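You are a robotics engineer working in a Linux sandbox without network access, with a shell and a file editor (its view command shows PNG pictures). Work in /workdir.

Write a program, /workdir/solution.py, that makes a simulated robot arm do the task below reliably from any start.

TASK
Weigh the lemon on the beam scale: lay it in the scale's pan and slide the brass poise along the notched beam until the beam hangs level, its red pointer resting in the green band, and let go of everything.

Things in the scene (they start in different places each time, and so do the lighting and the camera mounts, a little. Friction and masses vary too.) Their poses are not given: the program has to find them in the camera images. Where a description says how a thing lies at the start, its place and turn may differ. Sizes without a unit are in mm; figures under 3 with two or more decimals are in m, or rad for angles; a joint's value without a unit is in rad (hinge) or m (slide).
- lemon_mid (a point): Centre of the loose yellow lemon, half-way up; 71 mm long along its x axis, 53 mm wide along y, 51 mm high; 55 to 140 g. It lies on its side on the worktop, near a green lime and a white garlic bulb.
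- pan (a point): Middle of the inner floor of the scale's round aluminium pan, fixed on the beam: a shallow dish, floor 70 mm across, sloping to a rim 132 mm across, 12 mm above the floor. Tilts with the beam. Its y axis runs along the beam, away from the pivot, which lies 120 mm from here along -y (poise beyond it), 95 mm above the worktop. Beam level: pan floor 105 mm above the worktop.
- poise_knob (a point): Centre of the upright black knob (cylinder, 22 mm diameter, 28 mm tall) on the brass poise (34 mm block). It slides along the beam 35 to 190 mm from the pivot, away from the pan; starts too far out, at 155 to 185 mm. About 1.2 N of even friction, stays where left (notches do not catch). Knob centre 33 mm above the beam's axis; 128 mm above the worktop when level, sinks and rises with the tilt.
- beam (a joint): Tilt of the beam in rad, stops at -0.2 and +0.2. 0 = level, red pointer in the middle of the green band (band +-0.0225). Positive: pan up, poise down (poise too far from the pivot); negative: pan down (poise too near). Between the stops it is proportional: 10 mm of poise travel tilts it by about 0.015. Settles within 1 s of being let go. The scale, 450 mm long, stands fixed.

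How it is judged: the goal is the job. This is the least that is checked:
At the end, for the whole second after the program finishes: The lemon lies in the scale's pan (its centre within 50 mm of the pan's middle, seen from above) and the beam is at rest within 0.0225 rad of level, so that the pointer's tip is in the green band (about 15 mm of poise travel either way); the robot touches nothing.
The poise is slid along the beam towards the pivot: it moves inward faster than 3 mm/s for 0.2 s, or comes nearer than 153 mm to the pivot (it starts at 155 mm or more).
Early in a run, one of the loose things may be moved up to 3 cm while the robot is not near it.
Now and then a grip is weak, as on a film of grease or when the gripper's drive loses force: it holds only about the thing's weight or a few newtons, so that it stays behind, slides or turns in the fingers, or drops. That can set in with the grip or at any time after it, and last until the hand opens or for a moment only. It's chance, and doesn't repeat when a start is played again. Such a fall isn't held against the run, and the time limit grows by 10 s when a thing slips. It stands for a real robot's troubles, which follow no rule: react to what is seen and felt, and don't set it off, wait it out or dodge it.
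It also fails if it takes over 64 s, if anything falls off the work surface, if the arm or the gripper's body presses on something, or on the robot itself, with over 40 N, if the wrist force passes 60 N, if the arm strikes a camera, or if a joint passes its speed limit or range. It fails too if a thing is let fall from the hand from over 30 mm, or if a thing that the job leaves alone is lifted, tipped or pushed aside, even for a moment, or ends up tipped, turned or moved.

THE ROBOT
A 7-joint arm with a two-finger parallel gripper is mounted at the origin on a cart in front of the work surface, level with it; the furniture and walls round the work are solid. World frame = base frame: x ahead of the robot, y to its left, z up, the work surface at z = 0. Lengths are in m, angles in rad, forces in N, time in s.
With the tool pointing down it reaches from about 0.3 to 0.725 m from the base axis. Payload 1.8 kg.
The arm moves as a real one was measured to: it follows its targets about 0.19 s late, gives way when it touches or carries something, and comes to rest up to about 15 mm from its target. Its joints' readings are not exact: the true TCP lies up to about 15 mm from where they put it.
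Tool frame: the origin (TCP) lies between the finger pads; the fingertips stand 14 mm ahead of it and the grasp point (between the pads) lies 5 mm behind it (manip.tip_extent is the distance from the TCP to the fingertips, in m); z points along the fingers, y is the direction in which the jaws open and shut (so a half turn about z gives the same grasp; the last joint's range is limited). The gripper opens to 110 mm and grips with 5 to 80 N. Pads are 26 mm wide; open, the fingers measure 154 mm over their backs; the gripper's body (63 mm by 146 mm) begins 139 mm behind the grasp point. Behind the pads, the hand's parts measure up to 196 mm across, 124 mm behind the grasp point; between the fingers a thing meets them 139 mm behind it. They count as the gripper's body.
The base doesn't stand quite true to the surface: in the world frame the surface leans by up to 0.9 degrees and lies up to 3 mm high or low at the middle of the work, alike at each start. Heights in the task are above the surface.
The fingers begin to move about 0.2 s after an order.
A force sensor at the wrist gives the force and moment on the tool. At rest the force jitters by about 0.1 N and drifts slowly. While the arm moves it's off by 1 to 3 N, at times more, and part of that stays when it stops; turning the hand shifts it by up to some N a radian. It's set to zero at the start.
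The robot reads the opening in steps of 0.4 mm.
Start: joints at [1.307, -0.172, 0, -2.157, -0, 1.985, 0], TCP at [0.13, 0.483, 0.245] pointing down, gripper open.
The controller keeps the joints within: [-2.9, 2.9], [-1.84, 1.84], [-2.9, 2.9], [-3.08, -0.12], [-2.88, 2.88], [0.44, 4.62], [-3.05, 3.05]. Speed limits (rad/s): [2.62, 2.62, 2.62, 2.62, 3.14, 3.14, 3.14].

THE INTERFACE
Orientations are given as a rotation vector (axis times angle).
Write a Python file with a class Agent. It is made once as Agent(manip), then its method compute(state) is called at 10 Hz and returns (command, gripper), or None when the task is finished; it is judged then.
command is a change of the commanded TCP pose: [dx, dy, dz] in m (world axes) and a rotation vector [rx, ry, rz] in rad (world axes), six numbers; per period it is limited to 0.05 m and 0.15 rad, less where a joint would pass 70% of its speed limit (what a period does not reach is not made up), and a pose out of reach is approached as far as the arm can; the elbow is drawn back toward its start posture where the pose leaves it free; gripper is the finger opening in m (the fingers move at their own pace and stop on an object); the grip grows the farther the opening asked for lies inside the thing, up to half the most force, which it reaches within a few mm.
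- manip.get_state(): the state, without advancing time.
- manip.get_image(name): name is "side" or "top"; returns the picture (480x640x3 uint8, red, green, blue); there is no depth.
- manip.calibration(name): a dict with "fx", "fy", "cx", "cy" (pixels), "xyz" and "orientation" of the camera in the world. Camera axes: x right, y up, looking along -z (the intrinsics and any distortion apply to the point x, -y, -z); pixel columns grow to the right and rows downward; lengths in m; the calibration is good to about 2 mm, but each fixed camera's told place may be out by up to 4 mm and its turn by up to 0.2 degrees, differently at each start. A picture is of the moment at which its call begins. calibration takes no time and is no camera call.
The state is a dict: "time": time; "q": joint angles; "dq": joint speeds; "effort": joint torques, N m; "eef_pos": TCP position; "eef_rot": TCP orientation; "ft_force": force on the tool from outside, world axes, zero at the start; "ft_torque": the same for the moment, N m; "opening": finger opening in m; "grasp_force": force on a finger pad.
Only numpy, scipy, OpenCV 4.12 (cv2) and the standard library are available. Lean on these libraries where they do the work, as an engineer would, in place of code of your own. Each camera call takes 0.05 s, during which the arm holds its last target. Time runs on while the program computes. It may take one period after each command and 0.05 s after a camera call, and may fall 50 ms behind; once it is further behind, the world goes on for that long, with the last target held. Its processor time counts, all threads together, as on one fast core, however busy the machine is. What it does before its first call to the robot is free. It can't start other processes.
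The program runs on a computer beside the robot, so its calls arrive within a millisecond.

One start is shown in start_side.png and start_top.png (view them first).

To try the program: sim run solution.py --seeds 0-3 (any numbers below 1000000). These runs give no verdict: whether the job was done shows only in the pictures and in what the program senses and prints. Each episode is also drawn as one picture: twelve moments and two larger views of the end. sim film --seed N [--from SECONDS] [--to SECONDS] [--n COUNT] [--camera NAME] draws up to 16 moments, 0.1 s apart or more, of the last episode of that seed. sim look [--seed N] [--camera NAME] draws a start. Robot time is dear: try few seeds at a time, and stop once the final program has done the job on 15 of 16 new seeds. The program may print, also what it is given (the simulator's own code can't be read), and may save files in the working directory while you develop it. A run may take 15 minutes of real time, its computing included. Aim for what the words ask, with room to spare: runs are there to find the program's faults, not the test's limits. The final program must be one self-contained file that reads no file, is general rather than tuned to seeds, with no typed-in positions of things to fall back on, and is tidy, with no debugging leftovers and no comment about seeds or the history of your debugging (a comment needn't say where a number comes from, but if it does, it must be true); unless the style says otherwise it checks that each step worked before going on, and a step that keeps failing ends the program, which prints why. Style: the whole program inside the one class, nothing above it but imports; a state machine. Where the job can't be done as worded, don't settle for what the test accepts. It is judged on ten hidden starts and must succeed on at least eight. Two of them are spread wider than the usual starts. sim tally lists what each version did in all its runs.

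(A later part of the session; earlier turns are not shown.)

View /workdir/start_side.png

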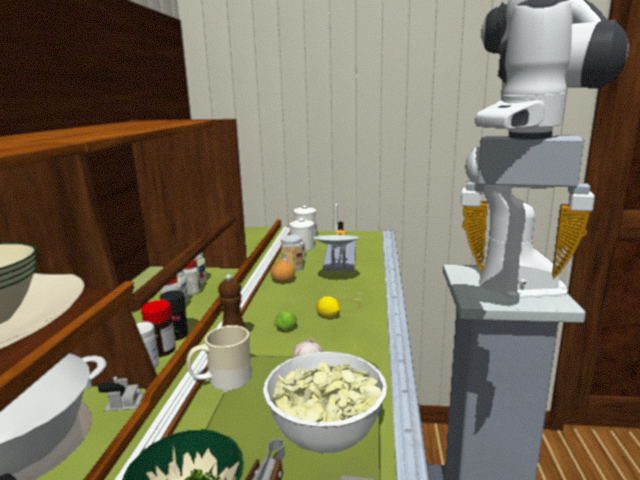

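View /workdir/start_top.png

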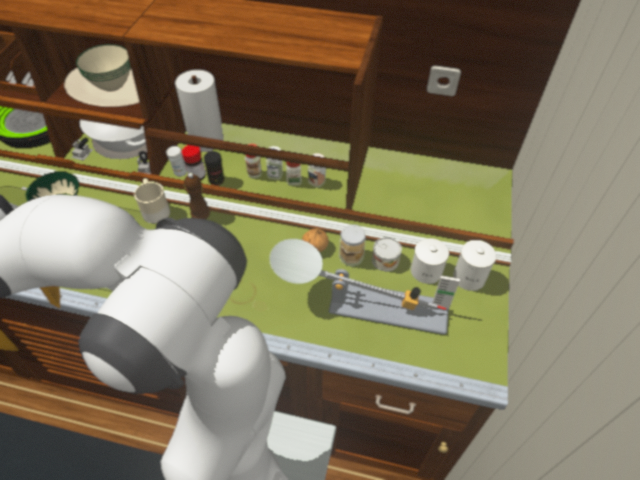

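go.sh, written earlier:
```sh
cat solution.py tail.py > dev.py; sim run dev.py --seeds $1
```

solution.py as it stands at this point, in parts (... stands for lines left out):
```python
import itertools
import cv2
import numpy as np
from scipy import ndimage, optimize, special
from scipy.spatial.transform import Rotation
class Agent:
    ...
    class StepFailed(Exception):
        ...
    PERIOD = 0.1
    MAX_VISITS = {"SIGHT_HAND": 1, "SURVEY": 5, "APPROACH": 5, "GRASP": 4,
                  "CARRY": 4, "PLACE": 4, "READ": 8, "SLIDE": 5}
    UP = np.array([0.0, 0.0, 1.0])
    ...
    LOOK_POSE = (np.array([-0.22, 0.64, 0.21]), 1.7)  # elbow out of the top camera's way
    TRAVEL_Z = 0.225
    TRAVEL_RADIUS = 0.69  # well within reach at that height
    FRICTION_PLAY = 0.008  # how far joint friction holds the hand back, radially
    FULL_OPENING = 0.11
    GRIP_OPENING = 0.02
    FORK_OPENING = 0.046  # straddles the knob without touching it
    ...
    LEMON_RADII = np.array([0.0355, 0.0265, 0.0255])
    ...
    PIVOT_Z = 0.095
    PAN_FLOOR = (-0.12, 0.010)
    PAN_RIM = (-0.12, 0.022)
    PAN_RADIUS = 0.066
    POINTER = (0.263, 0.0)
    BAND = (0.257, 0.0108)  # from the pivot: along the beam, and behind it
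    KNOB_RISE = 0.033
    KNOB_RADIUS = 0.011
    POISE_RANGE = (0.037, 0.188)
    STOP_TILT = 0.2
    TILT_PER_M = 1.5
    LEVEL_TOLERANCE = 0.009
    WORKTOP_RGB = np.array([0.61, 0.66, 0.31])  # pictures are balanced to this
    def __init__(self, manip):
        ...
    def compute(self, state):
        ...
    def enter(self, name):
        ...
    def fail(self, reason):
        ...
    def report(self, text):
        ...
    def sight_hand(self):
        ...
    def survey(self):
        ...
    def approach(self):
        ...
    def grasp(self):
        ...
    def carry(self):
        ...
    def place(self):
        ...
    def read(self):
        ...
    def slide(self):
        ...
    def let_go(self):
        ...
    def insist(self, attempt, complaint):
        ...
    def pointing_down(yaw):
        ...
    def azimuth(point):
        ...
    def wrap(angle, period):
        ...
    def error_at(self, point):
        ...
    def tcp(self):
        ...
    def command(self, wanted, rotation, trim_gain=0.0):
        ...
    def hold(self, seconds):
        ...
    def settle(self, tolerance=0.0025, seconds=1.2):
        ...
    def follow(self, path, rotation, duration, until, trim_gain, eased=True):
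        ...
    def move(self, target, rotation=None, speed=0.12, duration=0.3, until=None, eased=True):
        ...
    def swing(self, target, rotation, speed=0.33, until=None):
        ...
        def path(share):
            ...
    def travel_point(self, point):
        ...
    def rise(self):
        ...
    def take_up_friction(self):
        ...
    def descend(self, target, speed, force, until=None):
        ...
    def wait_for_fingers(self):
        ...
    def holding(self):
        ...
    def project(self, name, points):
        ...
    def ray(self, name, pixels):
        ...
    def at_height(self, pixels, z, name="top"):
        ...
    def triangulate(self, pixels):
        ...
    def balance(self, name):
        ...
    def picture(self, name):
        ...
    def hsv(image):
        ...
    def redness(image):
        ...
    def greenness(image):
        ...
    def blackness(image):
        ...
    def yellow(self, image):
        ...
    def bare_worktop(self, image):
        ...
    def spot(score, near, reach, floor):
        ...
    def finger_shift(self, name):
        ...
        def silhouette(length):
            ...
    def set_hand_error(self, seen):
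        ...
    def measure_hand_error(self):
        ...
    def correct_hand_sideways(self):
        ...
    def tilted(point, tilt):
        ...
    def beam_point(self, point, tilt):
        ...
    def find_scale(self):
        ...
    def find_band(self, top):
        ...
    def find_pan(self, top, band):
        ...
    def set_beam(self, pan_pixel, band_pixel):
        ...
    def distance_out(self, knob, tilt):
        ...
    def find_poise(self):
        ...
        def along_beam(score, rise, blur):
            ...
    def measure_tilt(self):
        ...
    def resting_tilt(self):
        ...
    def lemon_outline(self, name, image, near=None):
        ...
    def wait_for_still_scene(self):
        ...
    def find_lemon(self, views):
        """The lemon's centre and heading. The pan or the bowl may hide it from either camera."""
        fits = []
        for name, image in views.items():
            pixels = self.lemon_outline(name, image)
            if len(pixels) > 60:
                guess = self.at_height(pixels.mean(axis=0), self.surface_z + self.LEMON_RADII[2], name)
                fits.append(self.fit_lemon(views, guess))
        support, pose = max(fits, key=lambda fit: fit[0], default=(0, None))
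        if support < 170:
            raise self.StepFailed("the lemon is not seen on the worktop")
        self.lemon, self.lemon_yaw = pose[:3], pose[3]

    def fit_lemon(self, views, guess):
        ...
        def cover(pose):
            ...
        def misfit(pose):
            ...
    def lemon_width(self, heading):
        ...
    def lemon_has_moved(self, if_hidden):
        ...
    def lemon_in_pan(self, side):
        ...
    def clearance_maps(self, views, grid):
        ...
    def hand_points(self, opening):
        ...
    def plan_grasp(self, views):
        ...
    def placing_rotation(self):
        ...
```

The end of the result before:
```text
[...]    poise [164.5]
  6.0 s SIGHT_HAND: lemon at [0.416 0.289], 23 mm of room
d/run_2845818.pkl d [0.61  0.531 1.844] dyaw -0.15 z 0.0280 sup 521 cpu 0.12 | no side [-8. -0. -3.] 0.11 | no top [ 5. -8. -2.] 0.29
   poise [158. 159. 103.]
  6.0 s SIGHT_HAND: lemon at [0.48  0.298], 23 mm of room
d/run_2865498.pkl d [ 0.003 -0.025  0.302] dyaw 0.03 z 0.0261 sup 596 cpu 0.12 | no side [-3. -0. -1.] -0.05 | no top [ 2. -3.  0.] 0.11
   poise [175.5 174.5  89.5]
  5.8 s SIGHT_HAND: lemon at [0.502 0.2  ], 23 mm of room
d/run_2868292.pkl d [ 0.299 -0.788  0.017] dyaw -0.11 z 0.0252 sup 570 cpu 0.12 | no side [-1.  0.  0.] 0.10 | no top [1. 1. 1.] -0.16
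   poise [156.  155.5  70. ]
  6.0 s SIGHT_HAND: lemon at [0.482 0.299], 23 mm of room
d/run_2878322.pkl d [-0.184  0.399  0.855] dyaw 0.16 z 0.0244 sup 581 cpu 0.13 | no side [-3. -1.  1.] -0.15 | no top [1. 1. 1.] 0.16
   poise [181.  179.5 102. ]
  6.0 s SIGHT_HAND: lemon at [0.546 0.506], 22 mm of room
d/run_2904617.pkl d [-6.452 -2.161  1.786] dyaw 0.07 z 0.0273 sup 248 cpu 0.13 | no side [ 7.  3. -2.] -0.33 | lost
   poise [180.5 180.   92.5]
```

```bash
cd /workdir; sed -i 's/support < 170/support < 130/' solution.py; sh go.sh 12 | grep -v drawn
for cfg in "0.0 3" "2.1 14" "3.2 10"; do set -- $cfg
cat solution.py tail.py > inj.py; cat >> inj.py <<E

Base2=Agent
class Agent(Base2):
    t0=None
    def compute(s,st):
        r=super().compute(st)
        if s.state=='CARRY' and s.t0 is None: s.t0=st['time']
        if r is not None and s.t0 is not None and 0<=st['time']-s.t0-$1<(0.6 if $1==0 else 0.25): r=(r[0],0.062)
        return r
E
sim run inj.py --seeds $2 | grep -v "SIGHT_HAND err"; done
```

```text
seed 12: ran (34.45 s)
  peaks (forces smoothed over 0.04 s; joint_speed as a share of its limit): {'wrist_N': 5.89, 'joint_speed': 0.39}
  printed:
      [0.0] -> SIGHT_HAND err [0. 0. 0.] open 0.1104 gf 0.0 tcp [0.13  0.482 0.245] sz 0.0000
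      [0.1] -> SURVEY err [-7.7  4.3 -7.9] open 0.1104 gf 0.0 tcp [0.124 0.476 0.237] sz 0.0000
      6.0 s SURVEY: lemon at [0.636 0.207], 23 mm of room
      [6.0] -> APPROACH err [-7.7  4.3 -7.9] open 0.1100 gf 0.0 tcp [-0.215  0.639  0.207] sz -0.0024
      [10.4] -> GRASP err [-5.1  3.9 -7.9] open 0.1044 gf 0.0 tcp [0.636 0.206 0.1  ] sz -0.0024
      [14.9] -> CARRY err [-5.1  3.9 -7.9] open 0.0492 gf 39.6 tcp [0.642 0.208 0.019] sz -0.0024
      [17.9] -> PLACE err [-5.1  3.9 -7.9] open 0.0492 gf 39.6 tcp [0.507 0.185 0.222] sz -0.0024
      [21.6] -> READ err [-5.1  3.9 -7.9] open 0.0840 gf 0.0 tcp [0.506 0.186 0.196] sz -0.0024
     24.6 s READ: tilt +0.1273 rad, poise at 166 mm
      [24.6] -> SLIDE err [-5.1  3.9 -7.9] open 0.0460 gf 0.0 tcp [ 0.474 -0.096  0.189] sz -0.0024
      [31.9] -> READ err [-7.2  6.4 -4.7] open 0.0460 gf 0.0 tcp [ 0.476 -0.008  0.142] sz -0.0024
     33.0 s READ: tilt +0.0065 rad, poise at 81 mm
      [33.0] -> DONE err [-7.2  6.4 -4.7] open 0.0460 gf 0.0 tcp [ 0.475 -0.009  0.188] sz -0.0024
      id 2812059
1 run
seed 3: ran (41.33 s, 0.07 s of it while the program computed)
  peaks (forces smoothed over 0.04 s; joint_speed as a share of its limit): {'wrist_N': 5.98, 'joint_speed': 0.53}
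  printed:
      [0.1] -> SURVEY err [-13.8   6.1  -9.8] open 0.1104 gf 0.0 tcp [0.121 0.471 0.235] sz 0.0000
      5.8 s SURVEY: lemon at [0.529 0.483], 23 mm of room
      [5.8] -> APPROACH err [-13.8   6.1  -9.8] open 0.1100 gf 0.0 tcp [-0.215  0.639  0.207] sz 0.0024
      [9.6] -> GRASP err [ -7.9   2.2 -10. ] open 0.1024 gf 0.0 tcp [0.532 0.48  0.103] sz 0.0024
      [14.2] -> CARRY err [ -7.9   2.2 -10. ] open 0.0468 gf 40.0 tcp [0.534 0.487 0.015] sz 0.0024
     15.3 s CARRY: the lemon slipped while being lifted
      [17.0] -> GRASP err [ -7.9   2.2 -10. ] open 0.1024 gf 0.0 tcp [0.533 0.487 0.107] sz 0.0024
      [21.5] -> CARRY err [ -7.9   2.2 -10. ] open 0.0468 gf 40.0 tcp [0.534 0.487 0.015] sz 0.0024
      [25.3] -> PLACE err [ -7.9   2.2 -10. ] open 0.0468 gf 40.0 tcp [0.489 0.021 0.222] sz 0.0024
      [29.2] -> READ err [ -7.9   2.2 -10. ] open 0.0816 gf 0.0 tcp [0.493 0.015 0.195] sz 0.0024
     32.2 s READ: tilt +0.1030 rad, poise at 157 mm
      [32.2] -> SLIDE err [ -7.9   2.2 -10. ] open 0.0460 gf 0.0 tcp [ 0.493 -0.262  0.193] sz 0.0024
      [38.8] -> READ err [-7.8  3.7 -1.5] open 0.0460 gf 0.0 tcp [ 0.492 -0.185  0.146] sz 0.0024
     39.9 s READ: tilt +0.0040 rad, poise at 89 mm
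      [39.9] -> DONE err [-7.8  3.7 -1.5] open 0.0460 gf 0.0 tcp [ 0.493 -0.185  0.192] sz 0.0024
      id 2623597
seed 3 drawn, picture: /workdir/pics/film_32_3.png
1 run
seed 14: stopped at 54.58 s: the program stopped with an error, or used up its computing time (54.58 s, 0.23 s of it while the program computed)
  peaks (forces smoothed over 0.04 s; joint_speed as a share of its limit): {'wrist_N': 16.94, 'joint_speed': 0.63}
  printed:
    Traceback (most recent call last):
      File "/workdir/inj.py", line 869, in compute
        r=super().compute(st)
      File "/workdir/inj.py", line 862, in compute
        pickle.dump((s.cameras,s.log,s.tr,{a:b for a,b in vars(s).items() if isinstance(b,(float,np.ndarray)) or a=='gain'}),open('d/run_%s.pkl'%k,'wb'))
        ~~~~~~~~~~~^^^^^^^^^^^^^^^^^^^^^^^^^^^^^^^^^^^^^^^^^^^^^^^^^^^^^^^^^^^^^^^^^^^^^^^^^^^^^^^^^^^^^^^^^^^^^^^^^^^^^^^^^^^^^^^^^^^^^^^^^^^^^^^^^^^^^^
    OSError: [Errno 27] File too large
      [0.1] -> SURVEY err [ -5.2   5.8 -10.5] open 0.1104 gf 0.0 tcp [0.123 0.479 0.234] sz 0.0000
      6.0 s SURVEY: lemon at [0.48  0.298], 23 mm of room
      [6.0] -> APPROACH err [ -5.2   5.8 -10.5] open 0.1100 gf 0.0 tcp [-0.215  0.639  0.206] sz -0.0032
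      [9.8] -> GRASP err [ -3.8   5.2 -10.6] open 0.0996 gf 0.0 tcp [0.48  0.293 0.101] sz -0.0032
      [13.5] -> CARRY err [ -3.8   5.2 -10.6] open 0.0480 gf 39.9 tcp [0.481 0.3   0.009] sz -0.0032
      [15.9] -> PLACE err [ -3.8   5.2 -10.6] open 0.0480 gf 39.9 tcp [0.445 0.073 0.223] sz -0.0032
      [17.4] -> READ err [ -3.8   5.2 -10.6] open 0.0828 gf 0.0 tcp [0.427 0.056 0.203] sz -0.0032
     20.4 s READ: the lemon is not in the pan
      [20.4] -> SURVEY err [ -3.8   5.2 -10.6] open 0.0460 gf 0.0 tcp [ 0.46  -0.231  0.188] sz -0.0032
     29.5 s SURVEY: lemon at [ 0.362 -0.084], 17 mm of room
      [29.5] -> APPROACH err [ -3.8   5.2 -10.6] open 0.1100 gf 0.0 tcp [-0.216  0.642  0.203] sz -0.0032
      [34.3] -> GRASP err [ -4.8   4.8 -10.6] open 0.0984 gf 0.0 tcp [ 0.355 -0.079  0.104] sz -0.0032
      [37.7] -> CARRY err [ -4.8   4.8 -10.6] open 0.0520 gf 39.5 tcp [ 0.366 -0.084  0.008] sz -0.0032
      [39.8] -> PLACE err [ -4.8   4.8 -10.6] open 0.0464 gf 40.0 tcp [0.408 0.034 0.224] sz -0.0032
      [43.6] -> READ err [ -4.8   4.8 -10.6] open 0.0872 gf 0.0 tcp [0.435 0.06  0.195] sz -0.0032
     45.6 s READ: tilt +0.1435 rad, poise at 175 mm
      [45.6] -> SLIDE err [ -4.8   4.8 -10.6] open 0.0460 gf 0.0 tcp [ 0.459 -0.229  0.188] sz -0.0032
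      [53.4] -> READ err [-7.9 10.3 -7.2] open 0.0460 gf 0.0 tcp [ 0.447 -0.126  0.143] sz -0.0032
     54.4 s READ: tilt +0.0018 rad, poise at 78 mm
      [54.4] -> DONE err [-7.9 10.3 -7.2] open 0.0460 gf 0.0 tcp [ 0.448 -0.127  0.188] sz -0.0032
      id 2865498
seed 14 drawn, picture: /workdir/pics/film_33_14.png
1 run
seed 10: ran (30.75 s, 0.1 s of it while the program computed)
  peaks (forces smoothed over 0.04 s; joint_speed as a share of its limit): {'wrist_N': 8.78, 'joint_speed': 0.45}
  printed:
      [0.1] -> SURVEY err [ -7.6   4.5 -12.6] open 0.1104 gf 0.0 tcp [0.124 0.476 0.232] sz 0.0000
      5.7 s SURVEY: lemon at [0.41  0.249], 23 mm of room
      [5.7] -> APPROACH err [ -7.6   4.5 -12.6] open 0.1100 gf 0.0 tcp [-0.215  0.639  0.207] sz -0.0058
      [9.7] -> GRASP err [ -6.5   4.  -12.6] open 0.1064 gf 0.0 tcp [0.409 0.243 0.1  ] sz -0.0058
      [13.4] -> CARRY err [ -6.5   4.  -12.6] open 0.0476 gf 39.9 tcp [0.411 0.25  0.006] sz -0.0058
      [17.2] -> PLACE err [ -6.5   4.  -12.6] open 0.0360 gf 0.0 tcp [0.471 0.095 0.219] sz -0.0058
      [18.1] -> READ err [ -6.5   4.  -12.6] open 0.0824 gf 0.0 tcp [0.473 0.087 0.22 ] sz -0.0058
     21.2 s READ: tilt +0.0874 rad, poise at 171 mm
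      [21.2] -> SLIDE err [ -6.5   4.  -12.6] open 0.0460 gf 0.0 tcp [ 0.439 -0.198  0.186] sz -0.0058
      [28.2] -> READ err [-5.7  5.3 -8.3] open 0.0460 gf 0.0 tcp [ 0.444 -0.132  0.139] sz -0.0058
     29.3 s READ: tilt +0.0000 rad, poise at 110 mm
      [29.3] -> DONE err [-5.7  5.3 -8.3] open 0.0460 gf 0.0 tcp [ 0.447 -0.133  0.184] sz -0.0058
      id 2743941
seed 10 drawn, picture: /workdir/pics/film_34_10.png
1 run
```

View /workdir/pics/film_33_14.png

```bash
cd /workdir; rm d/run_2865498.pkl; cat solution.py
```

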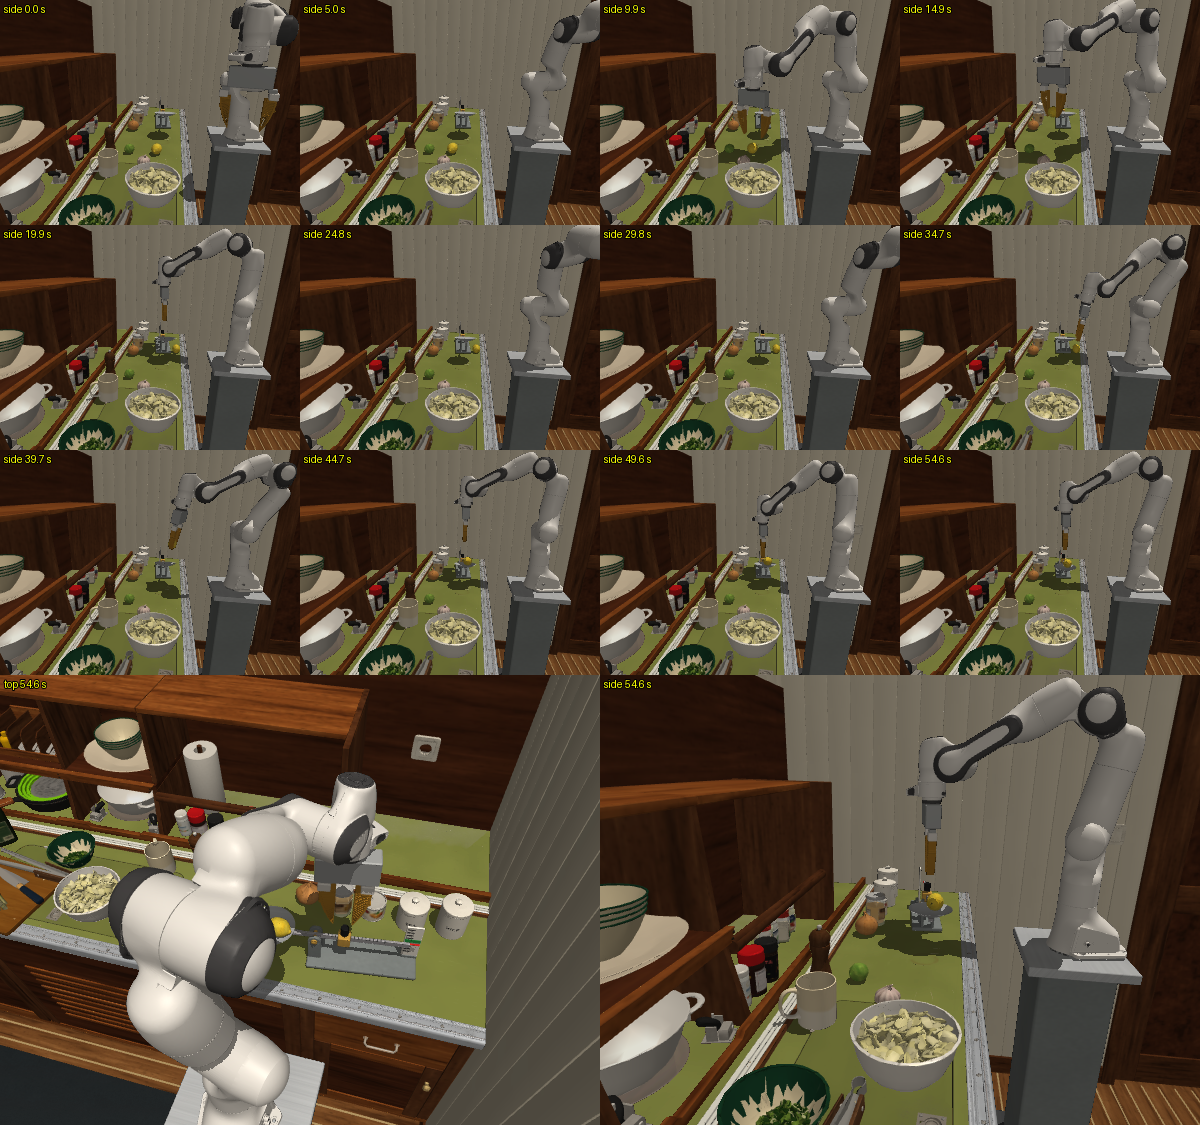

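```text
import itertools

import cv2
import numpy as np
from scipy import ndimage, optimize, special
from scipy.spatial.transform import Rotation


class Agent:
    """Weighs the lemon on the beam scale.

    A state machine: every state is a generator that yields one command per
    period and returns the name of the next state.

        SIGHT_HAND -> SURVEY -> APPROACH -> GRASP -> CARRY -> PLACE -> READ -> DONE
                        ^__________|__________|________|________|______| ^ |
                            lemon moved, missed or lost                 SLIDE

    A state that is entered too often, or cannot go on, leads to FAILED.
    """

    class StepFailed(Exception):
        """A step cannot be done; the message says why."""

    PERIOD = 0.1
    MAX_VISITS = {"SIGHT_HAND": 1, "SURVEY": 5, "APPROACH": 5, "GRASP": 4,
                  "CARRY": 4, "PLACE": 4, "READ": 8, "SLIDE": 5}
    UP = np.array([0.0, 0.0, 1.0])

    # Arm and hand.
    LOOK_POSE = (np.array([-0.22, 0.64, 0.21]), 1.7)  # elbow out of the top camera's way
    TRAVEL_Z = 0.225
    TRAVEL_RADIUS = 0.69  # well within reach at that height
    FRICTION_PLAY = 0.008  # how far joint friction holds the hand back, radially
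    FULL_OPENING = 0.11
    GRIP_OPENING = 0.02
    FORK_OPENING = 0.046  # straddles the knob without touching it

    # Lemon.
    LEMON_RADII = np.array([0.0355, 0.0265, 0.0255])

    # Scale. Points on the beam are (distance from the pivot towards the poise,
    # height over the beam's axis).
    PIVOT_Z = 0.095
    PAN_FLOOR = (-0.12, 0.010)
    PAN_RIM = (-0.12, 0.022)
    PAN_RADIUS = 0.066
    POINTER = (0.263, 0.0)
    BAND = (0.257, 0.0108)  # from the pivot: along the beam, and behind it
    KNOB_RISE = 0.033
    KNOB_RADIUS = 0.011
    POISE_RANGE = (0.037, 0.188)
    STOP_TILT = 0.2
    TILT_PER_M = 1.5
    LEVEL_TOLERANCE = 0.009

    WORKTOP_RGB = np.array([0.61, 0.66, 0.31])  # pictures are balanced to this

    def __init__(self, manip):
        self.manip = manip
        self.cameras = {name: manip.calibration(name) for name in ("side", "top")}
        self.robot = manip.get_state()
        self.gain = {}

        # Poses as the joints read them: the wanted one, and the one last ordered.
        self.wanted = np.array(self.robot["eef_pos"])
        self.ordered = self.wanted.copy()
        self.rotation = Rotation.from_rotvec(self.robot["eef_rot"])
        self.history = [self.wanted.copy()] * 3
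        self.trim = np.zeros(3)
        self.opening = self.FULL_OPENING
        self.hand_error = np.zeros(3)  # seen minus read TCP: radial, tangential, up

        self.pivot = None
        self.visits = dict.fromkeys(self.MAX_VISITS, 0)
        self.states = {"SIGHT_HAND": self.sight_hand, "SURVEY": self.survey,
                       "APPROACH": self.approach, "GRASP": self.grasp,
                       "CARRY": self.carry, "PLACE": self.place,
                       "READ": self.read, "SLIDE": self.slide}
        self.state = None
        self.enter("SIGHT_HAND")

    # ------------------------------------------------------------ state machine

    def compute(self, state):
        self.robot = state
        while self.state not in ("DONE", "FAILED"):
            try:
                return next(self.steps)
            except StopIteration as finished:
                self.enter(finished.value)
            except self.StepFailed as reason:
                self.fail(reason)
        return None

    def enter(self, name):
        if name == "DONE":
            self.state = name
        elif self.visits[name] == self.MAX_VISITS[name]:
            self.fail(f"{name} has been tried {self.visits[name]} times")
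        else:
            self.visits[name] += 1
            self.state, self.steps = name, self.states[name]()

    def fail(self, reason):
        self.report(f"giving up: {reason}")
        self.state = "FAILED"

    def report(self, text):
        print(f"{self.robot['time']:5.1f} s {self.state}: {text}")

    # ------------------------------------------------------------------- states

    def sight_hand(self):
        """Balance the cameras and measure the hand's error before moving."""
        yield from self.hold(0.1)
        for name in self.cameras:
            self.balance(name)
        if not self.measure_hand_error():
            self.report("fingers not seen by both cameras; going on with the side view")
        return "SURVEY"

    def survey(self):
        """Swing aside, find the scale and the lemon, and plan the grasp."""
        position, yaw = self.LOOK_POSE
        yield from self.rise()
        self.opening = self.FULL_OPENING
        yield from self.swing(position, self.pointing_down(yaw))
        yield from self.hold(0.3)
        if self.visits["SURVEY"] == 1:
            yield from self.insist(self.find_scale, "the scale is not seen")
        yield from self.wait_for_still_scene()
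        views = {name: self.picture(name) for name in self.cameras}
        if self.lemon_in_pan(views["side"]):
            return "READ"
        self.find_lemon(views)
        self.side_view = views["side"]
        self.plan_grasp(views)
        return "APPROACH"

    def approach(self):
        """Hover over the lemon and check that it is still where it was seen."""
        self.opening = self.grasp_opening
        yield from self.swing(self.travel_point(self.lemon), self.grasp_rotation)
        yield from self.move(np.r_[self.lemon[:2], self.hover_z], speed=0.2)
        yield from self.hold(0.4)
        if self.lemon_has_moved(if_hidden=False):
            self.report("the lemon has moved")
            return "SURVEY"
        self.correct_hand_sideways()
        return "GRASP"

    def grasp(self):
        """Feel for the worktop beside the lemon, then close on it."""
        x, y = self.lemon[:2]
        self.take_up_friction()
        yield from self.move([x, y, self.hover_z - 0.015])
        yield from self.settle()
        touched = yield from self.descend([x, y, self.surface_z + 0.035], speed=0.07, force=5.0)
        if not touched:
            touched = yield from self.descend([x, y, self.surface_z - 0.02], speed=0.03, force=3.0)
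        contact_z = self.tcp()[2]
        if not touched or contact_z > self.surface_z + 0.035:
            self.report("the fingers did not come down on the worktop")
            return "SURVEY"
        yield from self.move([x, y, contact_z + 0.007])
        self.opening = self.GRIP_OPENING
        yield from self.wait_for_fingers()
        if not self.holding():
            self.report("the fingers closed on nothing")
            yield from self.let_go()
            return "SURVEY"
        self.held_width = self.robot["opening"]
        self.held_height = self.tcp()[2] - contact_z + self.tip_drop
        return "CARRY"

    def carry(self):
        """Take the lemon over the pan, its long axis along the beam so it cannot roll."""
        lost = lambda: not self.holding()
        pan = self.beam_point(self.PAN_FLOOR, self.empty_tilt)
        hover = np.r_[self.lemon[:2], self.hover_z]
        away = (hover - pan) * [1, 1, 0]
        past_rim = hover + away * max(0.0, (self.PAN_RADIUS + 0.045) / np.linalg.norm(away) - 1)
        yield from self.move(past_rim, speed=0.14, until=lost)
        if not lost():
            yield from self.move(self.travel_point(past_rim), speed=0.2, until=lost)
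        if lost():
            self.report("the lemon slipped while being lifted")
            self.opening = self.grasp_opening
            yield from self.move(past_rim)
            yield from self.wait_for_fingers()
            yield from self.hold(0.4)
            return "SURVEY" if self.lemon_has_moved(if_hidden=True) else "GRASP"
        yield from self.swing(self.travel_point(pan), self.placing_rotation(), speed=0.25, until=lost)
        if lost():
            self.report("the lemon slipped while being carried")
            return "SURVEY"
        return "PLACE"

    def place(self):
        """Lower the lemon until the pointer shows that the pan gives way, then open."""
        lost = lambda: not self.holding()
        gave_way = lambda: (self.measure_tilt() or self.empty_tilt) < self.empty_tilt - 0.04
        lift = self.held_height * self.UP
        self.take_up_friction()
        yield from self.move(self.beam_point(self.PAN_FLOOR, self.empty_tilt) + lift + 0.015 * self.UP,
                             speed=0.08, until=lost)
        yield from self.hold(0.2)
        yield from self.descend(self.beam_point(self.PAN_FLOOR, -0.1) + lift, speed=0.03, force=5.0,
                                until=lambda: lost() or gave_way())
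        if not lost() and not gave_way():
            raise self.StepFailed("the pan does not give way under the lemon")
        self.opening = min(self.held_width + 0.035, self.FULL_OPENING)
        yield from self.wait_for_fingers()
        yield from self.rise()
        return "READ"

    def read(self):
        """Hover clear over the poise, read the beam and check on the lemon."""
        self.opening = self.FORK_OPENING
        hover = self.beam_point((self.poise, self.KNOB_RISE), 0.0) + 0.065 * self.UP
        rotation = self.pointing_down(self.beam_yaw + np.pi / 2)
        if np.linalg.norm((self.tcp() - hover)[:2]) > 0.05:
            yield from self.swing(self.travel_point(hover), rotation)
        yield from self.move(hover, rotation)
        yield from self.hold(0.3)
        self.tilt = yield from self.resting_tilt()
        if not self.lemon_in_pan(self.picture("side")):
            self.report("the lemon is not in the pan")
            return "SURVEY"
        self.find_poise()
        self.report(f"tilt {self.tilt:+.4f} rad, poise at {self.poise * 1000:.0f} mm")
        level = abs(self.tilt) < self.LEVEL_TOLERANCE
        return "DONE" if level and self.visits["SLIDE"] else "SLIDE"

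    def slide(self):
        """Straddle the knob and push it, with one pad, as far as the tilt calls for."""
        if self.visits["SLIDE"] == 1:
            yield from self.insist(self.measure_hand_error, "the fingers are not seen over the poise")
        goal = np.clip(self.poise - self.tilt / self.TILT_PER_M, *self.POISE_RANGE)
        play = (self.FORK_OPENING / 2 - self.KNOB_RADIUS) * np.sign(goal - self.poise) * self.along
        depth = (self.manip.tip_extent - 0.004) * self.UP  # tips 4 mm under the knob's middle
        start = self.beam_point((self.poise, self.KNOB_RISE), self.tilt) + depth
        end = self.beam_point((goal, self.KNOB_RISE), 0.0) + depth + play

        self.take_up_friction()
        yield from self.move(start + 0.028 * self.UP)
        yield from self.settle()
        if (yield from self.descend(start, speed=0.05, force=4.0)):
            self.report("the fingers came down on the poise")
        else:
            yield from self.hold(0.2)
            rest = np.array(self.robot["ft_force"])
            jammed = lambda: np.linalg.norm(self.robot["ft_force"] - rest) > 12.0
            if (yield from self.move(end, speed=0.03, duration=0.8, until=jammed)):
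                self.report("the poise does not slide")
            else:
                yield from self.settle(seconds=0.8)
            self.poise = self.distance_out(self.tcp() - play, 0.0)
            start = self.tcp() - play
            yield from self.move(start)
            yield from self.hold(0.2)
        yield from self.move(start + 0.04 * self.UP, speed=0.15)
        return "READ"

    def let_go(self):
        self.opening = self.grasp_opening
        yield from self.wait_for_fingers()

    def insist(self, attempt, complaint):
        for _ in range(5):
            if attempt():
                return
            yield from self.hold(0.2)
        raise self.StepFailed(complaint)

    # ------------------------------------------------------------------- motion

    @staticmethod
    def pointing_down(yaw):
        return Rotation.from_euler("xz", [np.pi, yaw])

    @staticmethod
    def azimuth(point):
        return np.arctan2(point[1], point[0])

    @staticmethod
    def wrap(angle, period):
        return (angle + period / 2) % period - period / 2

    def error_at(self, point):
        return Rotation.from_euler("z", self.azimuth(point)).apply(self.hand_error)

    def tcp(self):
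        """Where the TCP is in the cameras' frame."""
        return self.robot["eef_pos"] + self.error_at(self.robot["eef_pos"])

    def command(self, wanted, rotation, trim_gain=0.0):
        """One period's command. The trim takes out what friction leaves of the error."""
        lagging = self.history[0] - self.robot["eef_pos"]
        self.trim = np.clip(self.trim + trim_gain * lagging, -0.02, 0.02)
        self.history = self.history[1:] + [wanted]
        change = np.r_[wanted + self.trim - self.ordered,
                       (rotation * self.rotation.inv()).as_rotvec()]
        self.wanted, self.ordered, self.rotation = wanted, wanted + self.trim, rotation
        return change, self.opening

    def hold(self, seconds):
        for _ in range(round(seconds / self.PERIOD)):
            yield self.command(self.wanted, self.rotation)

    def settle(self, tolerance=0.0025, seconds=1.2):
        yield from self.hold(0.2)
        for _ in range(round(seconds / self.PERIOD)):
            if np.linalg.norm(self.wanted - self.robot["eef_pos"]) < tolerance:
                return
            yield self.command(self.wanted, self.rotation, trim_gain=0.3)

    def follow(self, path, rotation, duration, until, trim_gain, eased=True):
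        """Run along path(0..1). Returns whether `until` stopped the move."""
        first = self.rotation
        turn = ((first if rotation is None else rotation) * first.inv()).as_rotvec()
        count = int(np.ceil(max(duration, np.linalg.norm(turn) / 0.85) / self.PERIOD))
        for step in range(1, count + 1):
            if until and until():
                return True
            share = step / count
            share = share * share * (3 - 2 * share) if eased else share
            yield self.command(path(share), Rotation.from_rotvec(share * turn) * first, trim_gain)
        return False

    def move(self, target, rotation=None, speed=0.12, duration=0.3, until=None, eased=True):
        """A straight move to a point in the cameras' frame."""
        first, last = self.wanted, target - self.error_at(target)
        duration = max(duration, np.linalg.norm(last - first) / speed)
        return (yield from self.follow(lambda share: first + share * (last - first), rotation,
                                       duration, until, 0.27 if speed < 0.1 else 0.0, eased))

    def swing(self, target, rotation, speed=0.33, until=None):
        """A move round the base, which keeps the hand away from the robot."""
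        first, last = (np.array([np.hypot(*p[:2]), self.azimuth(p), p[2]])
                       for p in (self.wanted, target - self.error_at(target)))

        def path(share):
            radius, angle, z = first + share * (last - first)
            return np.array([radius * np.cos(angle), radius * np.sin(angle), z])
< truncated lines 347-576 >
...ee the knob, so it ties the scale to the frame the hand is seen in.
        knob = self.triangulate(pixels)
        self.poise = self.distance_out(knob, self.empty_tilt)
        self.surface_z = (knob - self.beam_point((self.poise, self.KNOB_RISE), self.empty_tilt))[2]
        self.set_beam(pan, band)
        return abs(self.surface_z) < 0.025

    def find_band(self, top):
        """Pixel of the green band: the green spot that has a red one, the pointer, under it."""
        red, green = self.redness(top), self.greenness(top)
        smooth = cv2.GaussianBlur(red, (0, 0), 1.0)
        peaks = (smooth == cv2.dilate(smooth, np.ones((15, 15), np.uint8))) & (smooth > 0.05)
        low = self.PIVOT_Z + self.tilted(self.POINTER, self.STOP_TILT)[1]
        for peak in np.argwhere(peaks)[np.argsort(-smooth[peaks]), ::-1]:
            above = np.r_[self.at_height(peak, low)[:2], self.PIVOT_Z]
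            band = self.spot(green, self.project("top", above), 7, 0.04)
            if band is not None and self.find_pan(top, band) is not None:
                return band
        return None

    def find_pan(self, top, band):
        """Pixel of the pan's middle: the large grey disc a beam's length from the band."""
        _, saturation, value = self.hsv(top)
        grey = cv2.morphologyEx(((saturation < 0.27) & (value > 0.25)).astype(np.uint8),
                                cv2.MORPH_OPEN,
                                cv2.getStructuringElement(cv2.MORPH_ELLIPSE, (35, 35)))
        _, _, stats, centres = cv2.connectedComponentsWithStats(grey)
        out, rise = self.tilted(self.PAN_RIM, self.STOP_TILT)
        spans = self.at_height(centres, self.PIVOT_Z + rise) - self.at_height(band, self.PIVOT_Z)
        misfit = np.abs(np.linalg.norm(spans[:, :2], axis=1) - (self.BAND[0] - out))
        area = stats[:, cv2.CC_STAT_AREA]
        misfit[(area < 1300) | (area > 3000)] = np.inf
        return centres[np.argmin(misfit)] if misfit.min() < 0.02 else None

    def set_beam(self, pan_pixel, band_pixel):
        pan_out, pan_rise = self.tilted(self.PAN_RIM, self.empty_tilt)
        band_out, setback = self.BAND
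        pan = self.at_height(pan_pixel, self.surface_z + self.PIVOT_Z + pan_rise)
        band = self.at_height(band_pixel, self.surface_z + self.PIVOT_Z)
        self.beam_yaw = self.azimuth(band - pan) - np.arctan2(setback, band_out - pan_out)
        self.along = np.array([np.cos(self.beam_yaw), np.sin(self.beam_yaw), 0.0])
        self.pivot = pan - pan_out * self.along - pan_rise * self.UP

    def distance_out(self, knob, tilt):
        return ((knob - self.pivot) @ self.along - self.KNOB_RISE * np.sin(tilt)) / np.cos(tilt)

    def find_poise(self):
        """Look along the beam for black over brass; if hidden, it is where it was last pushed."""
        image = self.picture("top")
        hue, saturation, _ = self.hsv(image)
        brass = ((hue > 28) & (hue < 50) & (saturation > 0.5)).astype(np.float32)
        outs = np.arange(0.03, 0.2, 0.0005)

        def along_beam(score, rise, blur):
            pixels = self.project("top", self.beam_point((outs, rise), self.tilt))
            return ndimage.map_coordinates(cv2.GaussianBlur(score, (0, 0), blur), pixels.T[::-1], order=1)

        block = along_beam(brass, -0.008, 4.0)
        knob = along_beam(self.blackness(image), self.KNOB_RISE, 2.5)
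        best = np.argmax(block * knob)
        if block[best] > 0.4 and knob[best] > 0.04:
            self.poise = outs[best]

    def measure_tilt(self):
        """The beam's tilt from the red pointer, or None where that is hidden."""
        tilts = np.arange(-0.22, 0.22, 0.0005)
        arc = self.project("top", self.beam_point(self.POINTER, tilts))
        pixel = self.spot(self.redness(self.picture("top")), arc[::40], 3, 0.04)
        if pixel is None:
            return None
        # Measured across the pointer, so that shade along its length does not matter.
        ends = self.project("top", self.beam_point((self.POINTER[0] + 0.01, 0.0), tilts))
        lengthwise, offset = ends - arc, pixel - arc
        return tilts[np.argmin(np.abs(lengthwise[:, 0] * offset[:, 1]
                                      - lengthwise[:, 1] * offset[:, 0]))]

    def resting_tilt(self):
        readings = []
        for _ in range(25):
            tilt = self.measure_tilt()
            readings += [] if tilt is None else [tilt]
            if len(readings) >= 4 and np.ptp(readings[-4:]) < 0.004:
                return np.mean(readings[-4:])
            yield from self.hold(0.1)
        raise self.StepFailed("the pointer is hidden or does not come to rest")

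    # ------------------------------------------------------------------- lemon

    def lemon_outline(self, name, image, near=None):
        """Pixels of the largest yellow blob, optionally of those close to a point."""
        contours = cv2.findContours(self.yellow(image), cv2.RETR_EXTERNAL, cv2.CHAIN_APPROX_NONE)[0]
        if near is not None:
            expected = self.project(name, near)
            contours = [c for c in contours if np.linalg.norm(c.mean(axis=0) - expected) < 25]
        if not contours:
            return np.zeros((0, 2))
        mask = np.zeros(image.shape[:2], np.uint8)
        cv2.fillConvexPoly(mask, cv2.convexHull(max(contours, key=cv2.contourArea)), 1)
        return cv2.findNonZero(mask)[:, 0].astype(float)

    def wait_for_still_scene(self):
        """Watch the worktop until nothing on it has moved for a while."""
        patch = np.array([[x, y, 0.0] for x in (0.33, 0.66) for y in (-0.05, 0.58)])
        region = np.zeros((480, 640), np.uint8)
        cv2.fillConvexPoly(region, cv2.convexHull(self.project("top", patch).astype(np.int32)), 1)
        needed = 2.0 if self.visits["SURVEY"] == 1 else 0.4
        before, began = None, self.robot["time"]
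        while True:
            now, image = self.robot["time"], cv2.blur(self.picture("top"), (3, 3))
            if before is None or np.sum((cv2.absdiff(image, before) > 0.15).any(2) & region) > 25:
                before, since = image, now
            if now - since >= needed or now - began > 4.0:
                return
            yield from self.hold(0.2)

    def find_lemon(self, views):
        """The lemon's centre and heading. The pan or the bowl may hide it from either camera."""
        fits = []
        for name, image in views.items():
            pixels = self.lemon_outline(name, image)
            if len(pixels) > 60:
                guess = self.at_height(pixels.mean(axis=0), self.surface_z + self.LEMON_RADII[2], name)
                fits.append(self.fit_lemon(views, guess))
        support, pose = max(fits, key=lambda fit: fit[0], default=(0, None))
        if support < 130:
            raise self.StepFailed("the lemon is not seen on the worktop")
        self.lemon, self.lemon_yaw = pose[:3], pose[3]

    def fit_lemon(self, views, guess):
        """Fit an ellipsoid that covers yellow and not bare worktop; other pixels may hide it.

        Returns the number of pixels that speak for the fit, and x, y, z and heading.
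        """
        origins, rays, labels = [], [], []
        for name, image in views.items():
            known = np.where(self.bare_worktop(image), 0.0, np.nan)
            columns, rows = self.lemon_outline(name, image, guess).astype(int).T
            known[rows, columns] = 1.0
            pixels = np.indices((47, 47)).reshape(2, -1).T - 23 + self.project(name, guess).astype(int)
            label = ndimage.map_coordinates(known, pixels.T[::-1], order=0, cval=np.nan)
            usable = np.isfinite(label)
            labels.append(label[usable])
            rays.append(self.ray(name, pixels)[usable])
            origins.append(np.tile(self.cameras[name]["xyz"], (usable.sum(), 1)))
        origins, rays, labels = (np.concatenate(parts) for parts in (origins, rays, labels))

        def cover(pose):
            to_sphere = Rotation.from_euler("z", pose[3]).as_matrix() / (0.96 * self.LEMON_RADII)
            start, ray = (origins - pose[:3]) @ to_sphere, rays @ to_sphere
            miss = np.linalg.norm(np.cross(start, ray), axis=1) / np.linalg.norm(ray, axis=1)
            return special.expit((1 - miss) / 0.08)

        def misfit(pose):
            return np.r_[cover(pose) - labels, (pose[2] - guess[2]) / 0.002]

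        best = min((optimize.least_squares(misfit, np.r_[guess, heading], x_scale=[0.01, 0.01, 0.01, 1],
                                           ftol=1e-3, max_nfev=15)
                    for heading in (-0.8, 0.8)), key=lambda fit: fit.cost)
        return cover(best.x) @ (2 * labels - 1), best.x

    def lemon_width(self, heading):
        angle = heading - self.lemon_yaw
        return 2 * np.hypot(self.LEMON_RADII[0] * np.cos(angle), self.LEMON_RADII[1] * np.sin(angle))

    def lemon_has_moved(self, if_hidden):
        before, now = (self.lemon_outline("side", image, self.lemon)
                       for image in (self.side_view, self.picture("side")))
        if min(len(before), len(now)) < 60:
            return if_hidden or max(len(before), len(now)) > 150
        return np.linalg.norm(before.mean(axis=0) - now.mean(axis=0)) > 3

    def lemon_in_pan(self, side):
        """Judged from the side, where the arm never hides the pan."""
        centre = self.beam_point((self.PAN_FLOOR[0], self.PAN_FLOOR[1] + self.LEMON_RADII[2]), 0.1)
        pixels = self.lemon_outline("side", side, centre)
        if len(pixels) < 120:
            return False
        columns, rows = np.abs(pixels.mean(axis=0) - self.project("side", centre))
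        return columns < 18 and rows < 16

    # ---------------------------------------------------------- grasp planning

    def clearance_maps(self, views, grid):
        """Signed distances to what stands round the lemon, carved out from both views.

        The first map holds what stands straight up from the worktop, the second also
        what may overhang its foot, as a bowl does.
        """
        cell = grid[0, 0, 1, 2] - grid[0, 0, 0, 2]
        filled = np.ones(grid.shape[:3], bool)
        for name, image in views.items():
            free = self.bare_worktop(image)
            lemon = np.zeros_like(free)
            columns, rows = self.lemon_outline(name, image, self.lemon).astype(int).T
            lemon[rows, columns] = True
            things = ndimage.binary_opening(~(free | ndimage.binary_dilation(lemon, iterations=2)))
            pixels = self.project(name, grid)
            filled &= ndimage.map_coordinates(things, [pixels[..., 1], pixels[..., 0]],
                                              order=0, mode="nearest")
        upright = np.logical_and.accumulate(filled, axis=2)
        leaning = filled.copy()
        for layer in range(1, grid.shape[2]):
            below = leaning[..., layer - 1]
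            leaning[..., layer] &= ndimage.binary_dilation(below) if layer < 6 else below
        pan = self.beam_point(self.PAN_RIM, self.empty_tilt)
        under_pan = ((np.linalg.norm(grid[..., :2] - pan[:2], axis=-1) < self.PAN_RADIUS)
                     & (grid[..., 2] < pan[2] + 0.015))
        maps = []
        for solid in (upright, leaning):
            solid = np.logical_or.accumulate((solid | under_pan)[..., ::-1], axis=2)[..., ::-1]
            maps.append(cell * (ndimage.distance_transform_edt(~solid)
                                - ndimage.distance_transform_edt(solid) - 0.5))
        return maps

    def hand_points(self, opening):
        """Points on the fingers, their mounts and the gripper's body, in the tool frame."""
        # Per slice: distance behind the fingertips, half width, reach beyond the pad.
        slices = [(back, 0.0105 + 0.04 * back, 0.003 + 0.41 * min(back, 0.081))
                  for back in np.arange(0.0, 0.12, 0.015)] + [(0.12, 0.016, 0.043)]
        points = [[edge * half, side * (opening / 2 + share * reach), back]
                  for back, half, reach in slices
                  for edge in (-1, 0, 1) for side in (-1, 1) for share in (0, 0.5, 1)]
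        points += [[x, y, 0.158] for x in (-0.032, 0, 0.032) for y in np.linspace(-0.073, 0.073, 7)]
        return np.array(points) * [1, 1, -1] + [0, 0, self.manip.tip_extent]

    def plan_grasp(self, views):
        """Choose the hand's turn, lean and opening: clear of all else, and across the lemon."""
        cell = 0.006
        corner = np.r_[self.lemon[:2] - 0.15, self.surface_z + 0.018]
        grid = corner + cell * np.moveaxis(np.indices((51, 51, 30)), 0, -1)
        upright, leaning = self.clearance_maps(views, grid)

        bearing = self.azimuth(self.lemon)
        yaws = bearing + np.radians(np.arange(-90, 90, 7.5))
        options = np.array(list(itertools.product(yaws, (0, -0.2, 0.2, -0.35, 0.35),
                                                  (0.008, 0.012, 0.017, 0.023))))
        yaw, lean, gap = options.T
        width = self.lemon_width(yaw + np.pi / 2)
        opening = np.minimum(width + 2 * gap, self.FULL_OPENING)
        rotations = Rotation.from_euler("xyz", np.c_[np.full_like(yaw, np.pi), lean, yaw])
        shut, wide = self.hand_points(0.0), self.hand_points(1.0)
        points = shut + opening[:, None, None] * (wide - shut)
        points = points @ rotations.inv().as_matrix() + np.r_[self.lemon[:2], self.surface_z + 0.016]
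        cells = np.moveaxis((points - corner) / cell, -1, 0)
        sure, likely = (ndimage.map_coordinates(distances, cells, order=1, mode="nearest").min(axis=1)
                        for distances in (upright, leaning))
        room = np.minimum((opening - width) / 2, sure)
        score = (room + 0.4 * np.minimum(likely, 0.02) + 0.15 * np.minimum(sure, 0.04)
                 - 0.35 * (width - 2 * self.LEMON_RADII[1]) - 0.015 * np.abs(lean))
        # The wrist may lean neither towards the shelves ahead nor out of the arm's reach.
        wrist = self.lemon + rotations.apply([0, 0, -0.33])
        reach = max(np.hypot(*self.lemon[:2]), self.TRAVEL_RADIUS - 0.03)
        score[(wrist[:, 0] > self.lemon[0] + 0.02) | (np.hypot(*wrist.T[:2]) > reach + 0.01)] = -np.inf
        best = np.argmax(score)
        self.grasp_yaw, self.grasp_opening = yaw[best], opening[best]
        self.grasp_rotation = rotations[best]
        self.tip_drop = self.manip.tip_extent + 0.0105 * abs(np.sin(lean[best]))
        self.hover_z = self.surface_z + 0.11
        self.report(f"lemon at {self.lemon[:2].round(3)}, {room[best] * 1000:.0f} mm of room")

    def placing_rotation(self):
        """The grasp's rotation, turned about the vertical to lay the lemon along the beam."""
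        squared_up = self.held_width < 2 * self.LEMON_RADII[1] - 0.003  # the pads sink in
        heading = self.grasp_yaw if squared_up else self.lemon_yaw
        yaw = self.wrap(self.grasp_yaw + self.beam_yaw - heading - 0.2, np.pi) + 0.2
        return Rotation.from_euler("z", yaw - self.grasp_yaw) * self.grasp_rotation
```

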